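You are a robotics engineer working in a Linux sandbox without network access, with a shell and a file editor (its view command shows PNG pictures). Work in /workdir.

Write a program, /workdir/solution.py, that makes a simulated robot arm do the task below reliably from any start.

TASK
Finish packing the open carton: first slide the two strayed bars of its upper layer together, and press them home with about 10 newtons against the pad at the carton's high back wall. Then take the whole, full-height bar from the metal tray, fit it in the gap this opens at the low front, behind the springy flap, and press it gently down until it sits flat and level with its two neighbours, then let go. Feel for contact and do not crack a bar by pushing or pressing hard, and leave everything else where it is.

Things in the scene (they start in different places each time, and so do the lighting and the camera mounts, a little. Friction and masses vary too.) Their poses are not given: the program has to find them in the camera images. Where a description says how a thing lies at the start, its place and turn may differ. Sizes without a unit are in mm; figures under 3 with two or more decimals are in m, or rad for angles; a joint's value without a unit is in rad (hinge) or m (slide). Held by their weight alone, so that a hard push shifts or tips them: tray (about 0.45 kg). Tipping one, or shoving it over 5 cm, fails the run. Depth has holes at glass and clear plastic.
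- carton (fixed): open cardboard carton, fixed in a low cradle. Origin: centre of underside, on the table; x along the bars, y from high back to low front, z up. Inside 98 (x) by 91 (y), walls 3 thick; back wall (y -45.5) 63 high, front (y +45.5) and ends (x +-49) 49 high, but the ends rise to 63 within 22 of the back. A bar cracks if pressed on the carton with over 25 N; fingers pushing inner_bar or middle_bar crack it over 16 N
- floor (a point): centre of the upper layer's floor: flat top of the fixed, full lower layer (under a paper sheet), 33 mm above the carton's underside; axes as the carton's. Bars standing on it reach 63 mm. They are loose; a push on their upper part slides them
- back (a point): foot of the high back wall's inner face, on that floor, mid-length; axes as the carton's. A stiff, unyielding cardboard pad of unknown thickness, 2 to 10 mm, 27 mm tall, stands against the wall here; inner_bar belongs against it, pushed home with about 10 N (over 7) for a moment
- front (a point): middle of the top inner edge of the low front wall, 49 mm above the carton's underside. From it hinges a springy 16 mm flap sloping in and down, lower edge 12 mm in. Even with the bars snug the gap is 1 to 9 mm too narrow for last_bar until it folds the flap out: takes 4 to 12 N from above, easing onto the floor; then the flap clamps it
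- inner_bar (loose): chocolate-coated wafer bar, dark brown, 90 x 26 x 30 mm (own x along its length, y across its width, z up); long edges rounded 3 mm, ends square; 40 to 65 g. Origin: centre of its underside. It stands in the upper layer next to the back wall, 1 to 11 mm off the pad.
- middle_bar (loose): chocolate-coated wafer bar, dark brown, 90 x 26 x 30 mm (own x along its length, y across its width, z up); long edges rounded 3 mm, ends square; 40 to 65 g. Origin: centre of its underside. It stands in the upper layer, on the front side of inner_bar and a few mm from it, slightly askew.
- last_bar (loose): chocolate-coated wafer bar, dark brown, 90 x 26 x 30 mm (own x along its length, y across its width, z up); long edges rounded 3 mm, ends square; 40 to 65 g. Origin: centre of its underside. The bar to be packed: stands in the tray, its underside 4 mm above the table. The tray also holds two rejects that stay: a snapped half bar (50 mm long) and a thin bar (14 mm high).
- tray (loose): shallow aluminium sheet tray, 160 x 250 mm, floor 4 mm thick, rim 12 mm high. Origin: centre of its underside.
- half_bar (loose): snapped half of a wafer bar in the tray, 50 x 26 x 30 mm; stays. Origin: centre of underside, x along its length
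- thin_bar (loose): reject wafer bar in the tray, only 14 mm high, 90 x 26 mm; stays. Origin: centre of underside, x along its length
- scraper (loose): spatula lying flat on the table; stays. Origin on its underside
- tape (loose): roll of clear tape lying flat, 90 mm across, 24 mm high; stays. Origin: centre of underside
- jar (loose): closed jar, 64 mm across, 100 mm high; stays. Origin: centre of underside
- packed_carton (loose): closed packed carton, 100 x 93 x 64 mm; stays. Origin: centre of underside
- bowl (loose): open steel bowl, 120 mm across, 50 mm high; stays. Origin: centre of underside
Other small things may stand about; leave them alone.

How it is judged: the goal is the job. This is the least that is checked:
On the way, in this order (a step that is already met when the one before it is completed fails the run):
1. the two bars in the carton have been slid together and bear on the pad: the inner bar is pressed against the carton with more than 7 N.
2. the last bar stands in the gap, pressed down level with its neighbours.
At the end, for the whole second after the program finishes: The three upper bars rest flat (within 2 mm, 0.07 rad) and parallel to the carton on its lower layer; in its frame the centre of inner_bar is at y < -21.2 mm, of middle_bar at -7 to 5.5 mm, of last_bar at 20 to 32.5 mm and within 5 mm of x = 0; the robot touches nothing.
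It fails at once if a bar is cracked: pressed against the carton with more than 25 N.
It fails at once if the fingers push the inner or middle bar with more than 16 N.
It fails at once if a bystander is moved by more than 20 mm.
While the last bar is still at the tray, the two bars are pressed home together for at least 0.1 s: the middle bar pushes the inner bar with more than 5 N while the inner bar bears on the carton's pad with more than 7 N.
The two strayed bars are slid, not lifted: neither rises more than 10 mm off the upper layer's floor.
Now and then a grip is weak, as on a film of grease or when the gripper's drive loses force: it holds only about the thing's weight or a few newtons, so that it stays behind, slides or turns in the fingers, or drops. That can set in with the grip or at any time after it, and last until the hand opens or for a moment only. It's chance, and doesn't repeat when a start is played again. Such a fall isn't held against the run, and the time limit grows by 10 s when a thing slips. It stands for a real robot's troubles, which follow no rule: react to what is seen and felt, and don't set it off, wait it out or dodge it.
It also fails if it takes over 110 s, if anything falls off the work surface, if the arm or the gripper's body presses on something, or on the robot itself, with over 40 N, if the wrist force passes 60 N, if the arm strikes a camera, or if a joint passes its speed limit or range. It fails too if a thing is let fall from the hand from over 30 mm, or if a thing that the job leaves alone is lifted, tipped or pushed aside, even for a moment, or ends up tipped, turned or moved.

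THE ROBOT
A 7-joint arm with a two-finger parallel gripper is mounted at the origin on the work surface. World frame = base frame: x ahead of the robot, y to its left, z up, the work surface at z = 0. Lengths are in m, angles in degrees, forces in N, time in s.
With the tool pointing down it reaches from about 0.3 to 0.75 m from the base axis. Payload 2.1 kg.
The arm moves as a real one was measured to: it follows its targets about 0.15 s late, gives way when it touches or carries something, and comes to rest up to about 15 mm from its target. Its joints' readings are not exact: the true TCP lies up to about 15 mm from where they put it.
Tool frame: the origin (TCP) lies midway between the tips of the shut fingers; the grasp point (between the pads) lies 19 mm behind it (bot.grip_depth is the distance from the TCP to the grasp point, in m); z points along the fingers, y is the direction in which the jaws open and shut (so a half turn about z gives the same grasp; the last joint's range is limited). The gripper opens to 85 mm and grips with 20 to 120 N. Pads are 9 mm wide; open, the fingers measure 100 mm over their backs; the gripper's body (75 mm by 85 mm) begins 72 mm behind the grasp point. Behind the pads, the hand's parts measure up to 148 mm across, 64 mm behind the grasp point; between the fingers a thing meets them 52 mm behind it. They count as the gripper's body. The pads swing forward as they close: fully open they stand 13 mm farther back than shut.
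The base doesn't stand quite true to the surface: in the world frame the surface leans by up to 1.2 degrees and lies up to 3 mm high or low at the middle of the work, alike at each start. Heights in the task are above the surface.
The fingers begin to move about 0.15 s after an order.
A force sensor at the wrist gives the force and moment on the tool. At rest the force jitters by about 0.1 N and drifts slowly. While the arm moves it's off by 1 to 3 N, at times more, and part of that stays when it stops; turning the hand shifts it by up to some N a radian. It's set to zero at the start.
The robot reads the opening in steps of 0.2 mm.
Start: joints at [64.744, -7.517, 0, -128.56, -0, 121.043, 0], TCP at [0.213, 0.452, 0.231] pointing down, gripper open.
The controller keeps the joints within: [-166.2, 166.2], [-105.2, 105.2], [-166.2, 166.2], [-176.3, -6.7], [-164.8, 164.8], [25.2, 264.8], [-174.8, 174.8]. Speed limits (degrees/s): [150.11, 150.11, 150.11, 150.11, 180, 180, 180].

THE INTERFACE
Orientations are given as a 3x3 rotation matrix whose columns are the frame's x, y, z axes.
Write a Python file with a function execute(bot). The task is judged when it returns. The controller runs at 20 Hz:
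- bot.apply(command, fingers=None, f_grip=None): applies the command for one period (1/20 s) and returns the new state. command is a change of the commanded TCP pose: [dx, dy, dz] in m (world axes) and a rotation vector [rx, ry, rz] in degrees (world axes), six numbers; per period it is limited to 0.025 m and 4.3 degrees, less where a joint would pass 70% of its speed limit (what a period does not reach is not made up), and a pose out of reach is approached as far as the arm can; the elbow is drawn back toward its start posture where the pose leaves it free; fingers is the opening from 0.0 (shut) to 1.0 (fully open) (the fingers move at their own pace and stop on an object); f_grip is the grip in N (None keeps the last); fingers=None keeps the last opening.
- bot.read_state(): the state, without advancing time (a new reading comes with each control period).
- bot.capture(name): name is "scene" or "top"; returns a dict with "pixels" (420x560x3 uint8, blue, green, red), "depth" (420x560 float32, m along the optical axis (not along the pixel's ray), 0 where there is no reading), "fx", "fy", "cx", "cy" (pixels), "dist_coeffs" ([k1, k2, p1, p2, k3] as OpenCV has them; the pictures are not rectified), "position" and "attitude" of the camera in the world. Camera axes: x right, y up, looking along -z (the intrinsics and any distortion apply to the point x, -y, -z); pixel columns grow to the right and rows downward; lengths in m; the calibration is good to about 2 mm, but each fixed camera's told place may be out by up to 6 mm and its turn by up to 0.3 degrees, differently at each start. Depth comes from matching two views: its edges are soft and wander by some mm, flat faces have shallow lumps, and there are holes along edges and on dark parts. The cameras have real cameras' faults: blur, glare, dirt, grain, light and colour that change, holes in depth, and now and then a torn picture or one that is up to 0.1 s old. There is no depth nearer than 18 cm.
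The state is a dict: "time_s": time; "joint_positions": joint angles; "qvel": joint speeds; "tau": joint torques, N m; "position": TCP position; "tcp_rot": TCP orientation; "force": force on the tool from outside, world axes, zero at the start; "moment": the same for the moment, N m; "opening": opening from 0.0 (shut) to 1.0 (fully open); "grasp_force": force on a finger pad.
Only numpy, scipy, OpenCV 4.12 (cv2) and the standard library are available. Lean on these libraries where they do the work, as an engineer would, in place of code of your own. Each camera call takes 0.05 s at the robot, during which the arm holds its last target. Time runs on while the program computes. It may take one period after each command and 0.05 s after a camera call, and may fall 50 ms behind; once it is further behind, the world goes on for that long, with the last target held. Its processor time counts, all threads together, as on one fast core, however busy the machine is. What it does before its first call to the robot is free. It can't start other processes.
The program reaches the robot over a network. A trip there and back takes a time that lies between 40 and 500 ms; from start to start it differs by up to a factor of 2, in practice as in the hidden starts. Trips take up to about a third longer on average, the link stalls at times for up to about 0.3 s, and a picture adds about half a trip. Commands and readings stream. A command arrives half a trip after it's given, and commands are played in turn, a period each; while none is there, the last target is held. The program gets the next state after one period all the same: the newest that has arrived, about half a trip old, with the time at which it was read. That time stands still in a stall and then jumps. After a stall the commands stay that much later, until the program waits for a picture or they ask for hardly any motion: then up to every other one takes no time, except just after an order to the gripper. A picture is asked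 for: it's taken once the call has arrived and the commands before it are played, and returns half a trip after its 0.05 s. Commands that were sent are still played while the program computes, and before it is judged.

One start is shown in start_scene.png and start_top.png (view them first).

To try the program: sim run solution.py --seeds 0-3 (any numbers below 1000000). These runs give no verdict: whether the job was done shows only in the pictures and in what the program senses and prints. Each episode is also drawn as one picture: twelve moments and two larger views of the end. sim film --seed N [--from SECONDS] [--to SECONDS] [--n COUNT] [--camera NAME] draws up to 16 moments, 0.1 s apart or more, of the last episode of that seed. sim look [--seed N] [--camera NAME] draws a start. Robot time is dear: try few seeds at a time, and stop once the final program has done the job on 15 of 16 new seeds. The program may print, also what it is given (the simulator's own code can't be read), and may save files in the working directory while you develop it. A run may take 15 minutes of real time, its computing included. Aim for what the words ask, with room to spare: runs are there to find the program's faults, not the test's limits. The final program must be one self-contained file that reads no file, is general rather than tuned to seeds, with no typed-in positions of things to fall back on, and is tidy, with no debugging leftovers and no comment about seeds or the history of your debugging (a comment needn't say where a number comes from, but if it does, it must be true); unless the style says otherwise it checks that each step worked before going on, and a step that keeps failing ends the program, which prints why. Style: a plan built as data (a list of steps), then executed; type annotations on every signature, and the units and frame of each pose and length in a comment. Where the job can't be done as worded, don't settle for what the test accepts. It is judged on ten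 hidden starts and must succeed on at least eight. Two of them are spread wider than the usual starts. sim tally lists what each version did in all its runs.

View /workdir/start_scene.png

View /workdir/start_top.png

```bash
cd /workdir; ls -la; sim --help; sim run --help; sim film --help; sim look --help; python3 -V; nproc
```

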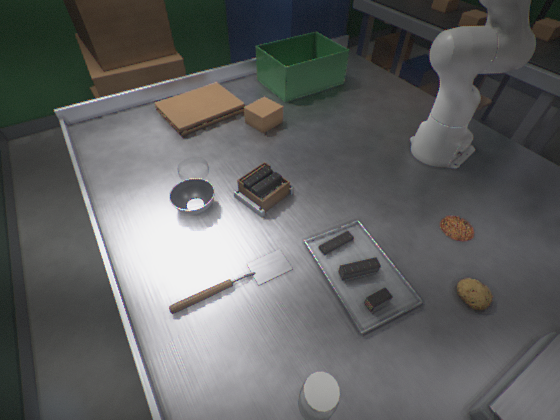

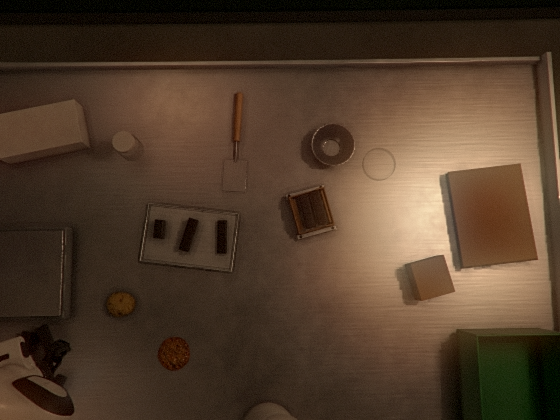

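```text
total 676
drwxr-xr-x  3 agent agent   4096 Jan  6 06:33 .
drwxr-xr-x 23 root  root    4096 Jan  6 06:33 ..
drwxr-xr-x  2 agent agent   4096 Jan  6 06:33 pics
-rw-r--r--  1 agent agent 335679 Jan  1  1970 start_scene.png
-rw-r--r--  1 agent agent 340638 Jan  1  1970 start_top.png
usage: sim [-h] {run,look,film,tally} ...

positional arguments:
  {run,look,film,tally}

options:
  -h, --help            show this help message and exit
usage: sim run [-h] [--seeds SEEDS] [--film] program

positional arguments:
  program

options:
  -h, --help     show this help message and exit
  --seeds SEEDS
  --film
usage: sim film [-h] [--seed SEED] [--from START] [--to STOP] [--n N]
                [--camera CAMERA]

options:
  -h, --help       show this help message and exit
  --seed SEED
  --from START
  --to STOP
  --n N
  --camera CAMERA
usage: sim look [-h] [--seed SEED] [--camera CAMERA]

options:
  -h, --help       show this help message and exit
  --seed SEED
  --camera CAMERA
Python 3.13.15
4
```

```bash
cd /workdir; mkdir -p data; cat > cap.py <<'E'
import numpy as np, pickle, os, time
def execute(bot):
    s=bot.read_state(); print(s, bot.grip_depth, [a for a in dir(bot) if a[0]!='_'])
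    d={'top':[], 'scene':[], 'state':s}
    for i in range(5):
        for n in ('top','scene'):
            d[n].append(bot.capture(n))
        print(bot.read_state()['time_s'])
    k=len([f for f in os.listdir('data') if f.startswith('cap')])
    pickle.dump(d,open(f'data/cap_{abs(hash(float(d["top"][0]["depth"].sum())))%100000}.pkl','wb'))
    for n in ('top','scene'): print({k:v for k,v in d[n][0].items() if k not in('pixels','depth')})
E
time sim run cap.py --seeds 0-5; ls -lat data pics
```

```text
seed 0: ran (4.97 s)
  peaks (forces smoothed over 0.04 s; joint_speed as a share of its limit): {'wrist_N': 0.05, 'joint_speed': 0.0}
  printed:
    {'time_s': 0.0, 'joint_positions': array([ 6.47426003e+01, -7.42276873e+00,  3.48521139e-03, -1.28561931e+02,
           -1.57878003e-06,  1.21048883e+02,  3.08152229e-03]), 'qvel': array([-0.07821245, -0.03176223, -0.06616857, -0.02774176,  0.03239038,
            0.11867944,  0.02658254]), 'tau': array([-2.89994446e-01, -2.73368711e+01, -4.01893839e-01,  2.32135160e+01,
            6.69262418e-01,  2.39754463e+00, -9.86501763e-03]), 'position': array([0.21325119, 0.45207467, 0.23048514]), 'tcp_rot': array([[ 4.26679104e-01,  9.04402842e-01, -6.65106975e-04],
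           [ 9.04401714e-01, -4.26679622e-01, -1.42845200e-03],
           [-1.57568364e-03,  7.96673165e-06, -9.99998759e-01]]), 'force': array([0., 0., 0.]), 'moment': array([-0.00427795, -0.00276714, -0.00643472]), 'grasp_force': 0.0, 'opening': 1.0000819672131147} 0.0187 ['PlanningError', 'apply', 'capture', 'grip_depth', 'read_state']
    0.5917
    1.3417
    2.05
    2.8
    3.575
    {'fx': 535.85, 'fy': 535.85, 'cx': 279.5, 'cy': 207.28333333333333, 'dist_coeffs': array([0.0297, 0.    , 0.    , 0.    , 0.    ]), 'position': array([ 0.40348448, -0.06940093,  1.46954156]), 'attitude': array([[-0.00735845,  0.99336577, -0.11476193],
           [-0.99982478, -0.00928417, -0.01625471],
           [-0.01721234,  0.11462221,  0.99326003]])}
    {'fx': 320.55625000000003, 'fy': 320.6525, 'cx': 281.67, 'cy': 203.83875, 'dist_coeffs': array([-0.0326 ,  0.03686, -0.00016, -0.00024, -0.01284]), 'position': array([0.88027675, 0.41058476, 0.67583942]), 'attitude': array([[-0.81646276, -0.42165823,  0.39445266],
           [ 0.57702227, -0.62049737,  0.53106338],
           [ 0.02082959,  0.66120144,  0.74991919]])}
seed 1: ran (4.08 s)
  peaks (forces smoothed over 0.04 s; joint_speed as a share of its limit): {'wrist_N': 0.05, 'joint_speed': 0.0}
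  printed:
    {'time_s': 0.0, 'joint_positions': array([ 6.47445786e+01, -7.42095565e+00,  7.26200034e-04, -1.28563901e+02,
            5.57286150e-04,  1.21054116e+02, -8.28868521e-04]), 'qvel': array([-0.06715274, -0.00367454,  0.07812676,  0.03768691,  0.0418841 ,
            0.06127093,  0.04825052]), 'tau': array([-2.86353117e-01, -2.73097761e+01, -3.88868312e-01,  2.32457695e+01,
            6.93398250e-01,  2.40795098e+00, -1.02892516e-02]), 'position': array([0.21325873, 0.45208147, 0.23046155]), 'tcp_rot': array([[ 4.26633894e-01,  9.04424167e-01, -6.67508548e-04],
           [ 9.04423085e-01, -4.26634417e-01, -1.39932634e-03],
           [-1.55036668e-03, -6.71009621e-06, -9.99998798e-01]]), 'force': array([0., 0., 0.]), 'moment': array([ 0.00634985, -0.01452816,  0.0042983 ]), 'grasp_force': 0.0, 'opening': 1.0000819672131147} 0.0187 ['PlanningError', 'apply', 'capture', 'grip_depth', 'read_state']
    0.5
    1.075
    1.6333
    2.1667
    2.7083
    {'fx': 535.85, 'fy': 535.85, 'cx': 279.5, 'cy': 207.28333333333333, 'dist_coeffs': array([0.0297, 0.    , 0.    , 0.    , 0.    ]), 'position': array([ 0.38603694, -0.05921877,  1.4908405 ]), 'attitude': array([[-0.02008218,  0.99232736, -0.12199637],
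           [-0.99954516, -0.02267293, -0.0198852 ],
           [-0.02249864,  0.12154154,  0.99233133]])}
    {'fx': 320.55625000000003, 'fy': 320.6525, 'cx': 281.67, 'cy': 203.83875, 'dist_coeffs': array([-0.0326 ,  0.03686, -0.00016, -0.00024, -0.01284]), 'position': array([0.88296365, 0.389882  , 0.63706912]), 'attitude': array([[-0.79376316, -0.44393664,  0.41576473],
           [ 0.60793902, -0.60011411,  0.51987806],
           [ 0.01871336,  0.66541965,  0.74623488]])}
seed 2: ran (3.85 s)
  peaks (forces smoothed over 0.04 s; joint_speed as a share of its limit): {'wrist_N': 0.05, 'joint_speed': 0.0}
  printed:
    {'time_s': 0.0, 'joint_positions': array([ 6.47472415e+01, -7.42088794e+00,  1.99860692e-03, -1.28562116e+02,
           -1.59513185e-03,  1.21055703e+02,  4.89596028e-04]), 'qvel': array([ 0.04456542,  0.02650147,  0.04179255, -0.08287943,  0.03254765,
            0.0226803 ,  0.02487166]), 'tau': array([ -0.29048325, -27.33464622,  -0.42936385,  23.21322046,
             0.67668537,   2.39938352,  -0.03917248]), 'position': array([0.21324432, 0.45211197, 0.23047767]), 'tcp_rot': array([[ 4.26575269e-01,  9.04451860e-01, -6.11110410e-04],
           [ 9.04450834e-01, -4.26575706e-01, -1.36216465e-03],
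           [-1.49269720e-03,  2.83464298e-05, -9.99998886e-01]]), 'force': array([0., 0., 0.]), 'moment': array([ 0.00159919,  0.00834306, -0.00454395]), 'grasp_force': 0.0, 'opening': 1.0000819672131147} 0.0187 ['PlanningError', 'apply', 'capture', 'grip_depth', 'read_state']
    0.5
    0.9917
    1.4833
    2.0
    2.4917
    {'fx': 535.85, 'fy': 535.85, 'cx': 279.5, 'cy': 207.28333333333333, 'dist_coeffs': array([0.0297, 0.    , 0.    , 0.    , 0.    ]), 'position': array([ 0.39748138, -0.04236392,  1.49642993]), 'attitude': array([[ 0.01457215,  0.9927608 , -0.11922099],
           [-0.99988866,  0.01485116,  0.00145207],
           [ 0.00321213,  0.11918655,  0.99286668]])}
    {'fx': 320.55625000000003, 'fy': 320.6525, 'cx': 281.67, 'cy': 203.83875, 'dist_coeffs': array([-0.0326 ,  0.03686, -0.00016, -0.00024, -0.01284]), 'position': array([0.89954586, 0.41700342, 0.66167131]), 'attitude': array([[-0.80904598, -0.43424958,  0.39607057],
           [ 0.5877278 , -0.59252985,  0.55089419],
           [-0.00454193,  0.67848042,  0.73460445]])}
seed 3: ran (3.87 s)
  peaks (forces smoothed over 0.04 s; joint_speed as a share of its limit): {'wrist_N': 0.05, 'joint_speed': 0.0}
  printed:
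    {'time_s': 0.0, 'joint_positions': array([ 6.47453227e+01, -7.42124391e+00,  2.26237488e-05, -1.28562341e+02,
            3.21996092e-03,  1.21053073e+02,  1.11343206e-03]), 'qvel': array([ 0.00508687,  0.04142823, -0.01845734, -0.06527006, -0.00409427,
           -0.0421558 ,  0.01500875]), 'tau': array([-2.62974819e-01, -2.73230757e+01, -4.15217876e-01,  2.31884759e+01,
            6.75980948e-01,  2.41511011e+00, -4.63442105e-03]), 'position': array([0.21325224, 0.45209194, 0.23047496]), 'tcp_rot': array([[ 4.26685508e-01,  9.04399795e-01, -6.98948875e-04],
           [ 9.04398760e-01, -4.26686078e-01, -1.36894478e-03],
           [-1.53630514e-03, -4.80195950e-05, -9.99998819e-01]]), 'force': array([0., 0., 0.]), 'moment': array([-0.0042261 , -0.00587504, -0.00898396]), 'grasp_force': 0.0, 'opening': 1.0000819672131147} 0.0187 ['PlanningError', 'apply', 'capture', 'grip_depth', 'read_state']
    0.4667
    0.975
    1.5
    2.0167
    2.5
    {'fx': 535.85, 'fy': 535.85, 'cx': 279.5, 'cy': 207.28333333333333, 'dist_coeffs': array([0.0297, 0.    , 0.    , 0.    , 0.    ]), 'position': array([ 0.41051314, -0.05917576,  1.49699452]), 'attitude': array([[ 0.02328889,  0.99528435, -0.09416305],
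           [-0.99944586,  0.02093816, -0.02587598],
           [-0.02378236,  0.0947135 ,  0.99522045]])}
    {'fx': 320.55625000000003, 'fy': 320.6525, 'cx': 281.67, 'cy': 203.83875, 'dist_coeffs': array([-0.0326 ,  0.03686, -0.00016, -0.00024, -0.01284]), 'position': array([0.89877282, 0.40154179, 0.66266353]), 'attitude': array([[-0.80584793, -0.43626123,  0.4003564 ],
           [ 0.59208189, -0.60161086,  0.53619344],
           [ 0.00693835,  0.66913415,  0.74310924]])}
seed 4: ran (4.34 s)
  peaks (forces smoothed over 0.04 s; joint_speed as a share of its limit): {'wrist_N': 0.05, 'joint_speed': 0.0}
  printed:
    {'time_s': 0.0, 'joint_positions': array([ 6.47450449e+01, -7.42087236e+00,  1.43994927e-03, -1.28560754e+02,
            9.69973053e-04,  1.21052938e+02, -3.17974055e-03]), 'qvel': array([-0.02444819, -0.0340251 , -0.03825361, -0.00990463,  0.02491268,
           -0.01128781,  0.01481265]), 'tau': array([ -0.28075976, -27.35657428,  -0.42511925,  23.21818936,
             0.66365512,   2.43505346,  -0.04573623]), 'position': array([0.21325556, 0.45210191, 0.23048422]), 'tcp_rot': array([[ 4.26581637e-01,  9.04448824e-01, -6.57564781e-04],
           [ 9.04447790e-01, -4.26582143e-01, -1.36762780e-03],
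           [-1.51745475e-03, -1.13281094e-05, -9.99998849e-01]]), 'force': array([0., 0., 0.]), 'moment': array([ 0.01668696, -0.01198527,  0.01791989]), 'grasp_force': 0.0, 'opening': 1.0000819672131147} 0.0187 ['PlanningError', 'apply', 'capture', 'grip_depth', 'read_state']
    0.5167
    1.1417
    1.75
    2.3667
    2.9667
    {'fx': 535.85, 'fy': 535.85, 'cx': 279.5, 'cy': 207.28333333333333, 'dist_coeffs': array([0.0297, 0.    , 0.    , 0.    , 0.    ]), 'position': array([ 0.38710203, -0.07238189,  1.49398436]), 'attitude': array([[ 0.01191836,  0.9922026 , -0.12406431],
           [-0.99948954,  0.00814311, -0.03089258],
           [-0.02964143,  0.12436917,  0.99179317]])}
    {'fx': 320.55625000000003, 'fy': 320.6525, 'cx': 281.67, 'cy': 203.83875, 'dist_coeffs': array([-0.0326 ,  0.03686, -0.00016, -0.00024, -0.01284]), 'position': array([0.89634381, 0.42662698, 0.66277296]), 'attitude': array([[-0.78719292, -0.44482219,  0.42715398],
           [ 0.61664653, -0.57742108,  0.53509995],
           [ 0.00862338,  0.68462991,  0.72883985]])}
seed 5: ran (4.61 s)
  peaks (forces smoothed over 0.04 s; joint_speed as a share of its limit): {'wrist_N': 0.05, 'joint_speed': 0.0}
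  printed:
    {'time_s': 0.0, 'joint_positions': array([ 6.47454718e+01, -7.42297011e+00,  9.25530584e-04, -1.28565358e+02,
            1.34579573e-03,  1.21050452e+02, -3.77894440e-03]), 'qvel': array([-0.03967717, -0.06748137,  0.01946693, -0.02892077,  0.0292431 ,
           -0.09152634, -0.02903744]), 'tau': array([-2.69458525e-01, -2.73631552e+01, -4.00286303e-01,  2.31760043e+01,
            6.58765775e-01,  2.39265454e+00,  1.19201905e-03]), 'position': array([0.21323632, 0.45206293, 0.23046186]), 'tcp_rot': array([[ 4.26576491e-01,  9.04451218e-01, -7.00863879e-04],
           [ 9.04450066e-01, -4.26577067e-01, -1.44352534e-03],
           [-1.60457071e-03, -1.81224059e-05, -9.99998713e-01]]), 'force': array([0., 0., 0.]), 'moment': array([-0.00141024,  0.00377477,  0.00605099]), 'grasp_force': 0.0, 'opening': 1.0000819672131147} 0.0187 ['PlanningError', 'apply', 'capture', 'grip_depth', 'read_state']
    0.7417
    1.325
    1.9583
    2.6
    3.2333
    {'fx': 535.85, 'fy': 535.85, 'cx': 279.5, 'cy': 207.28333333333333, 'dist_coeffs': array([0.0297, 0.    , 0.    , 0.    , 0.    ]), 'position': array([ 0.39596581, -0.04721269,  1.48209458]), 'attitude': array([[-0.0161422 ,  0.99367737, -0.11110679],
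           [-0.99985708, -0.01660042, -0.00320016],
           [-0.00502435,  0.11103926,  0.99380332]])}
    {'fx': 320.55625000000003, 'fy': 320.6525, 'cx': 281.67, 'cy': 203.83875, 'dist_coeffs': array([-0.0326 ,  0.03686, -0.00016, -0.00024, -0.01284]), 'position': array([0.88656907, 0.39864252, 0.66147312]), 'attitude': array([[-0.83406194, -0.39293449,  0.38722496],
           [ 0.55088399, -0.63069879,  0.5465765 ],
           [ 0.02945355,  0.66919469,  0.74250317]])}
6 run
data:
total 96512
-rw-r--r-- 1 agent agent 16468734 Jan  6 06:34 cap_22213.pkl
drwxr-xr-x 2 agent agent     4096 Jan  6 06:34 .
-rw-r--r-- 1 agent agent 16468734 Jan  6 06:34 cap_35614.pkl
-rw-r--r-- 1 agent agent 16468734 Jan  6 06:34 cap_83342.pkl
-rw-r--r-- 1 agent agent 16468734 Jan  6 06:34 cap_64172.pkl
-rw-r--r-- 1 agent agent 16468734 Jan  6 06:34 cap_69457.pkl
-rw-r--r-- 1 agent agent 16468734 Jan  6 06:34 cap_97612.pkl
drwxr-xr-x 4 agent agent     4096 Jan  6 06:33 ..

pics:
total 8
drwxr-xr-x 4 agent agent 4096 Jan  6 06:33 ..
drwxr-xr-x 2 agent agent 4096 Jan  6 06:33 .

real	0m33.534s
user	0m0.042s
sys	0m0.012s
```

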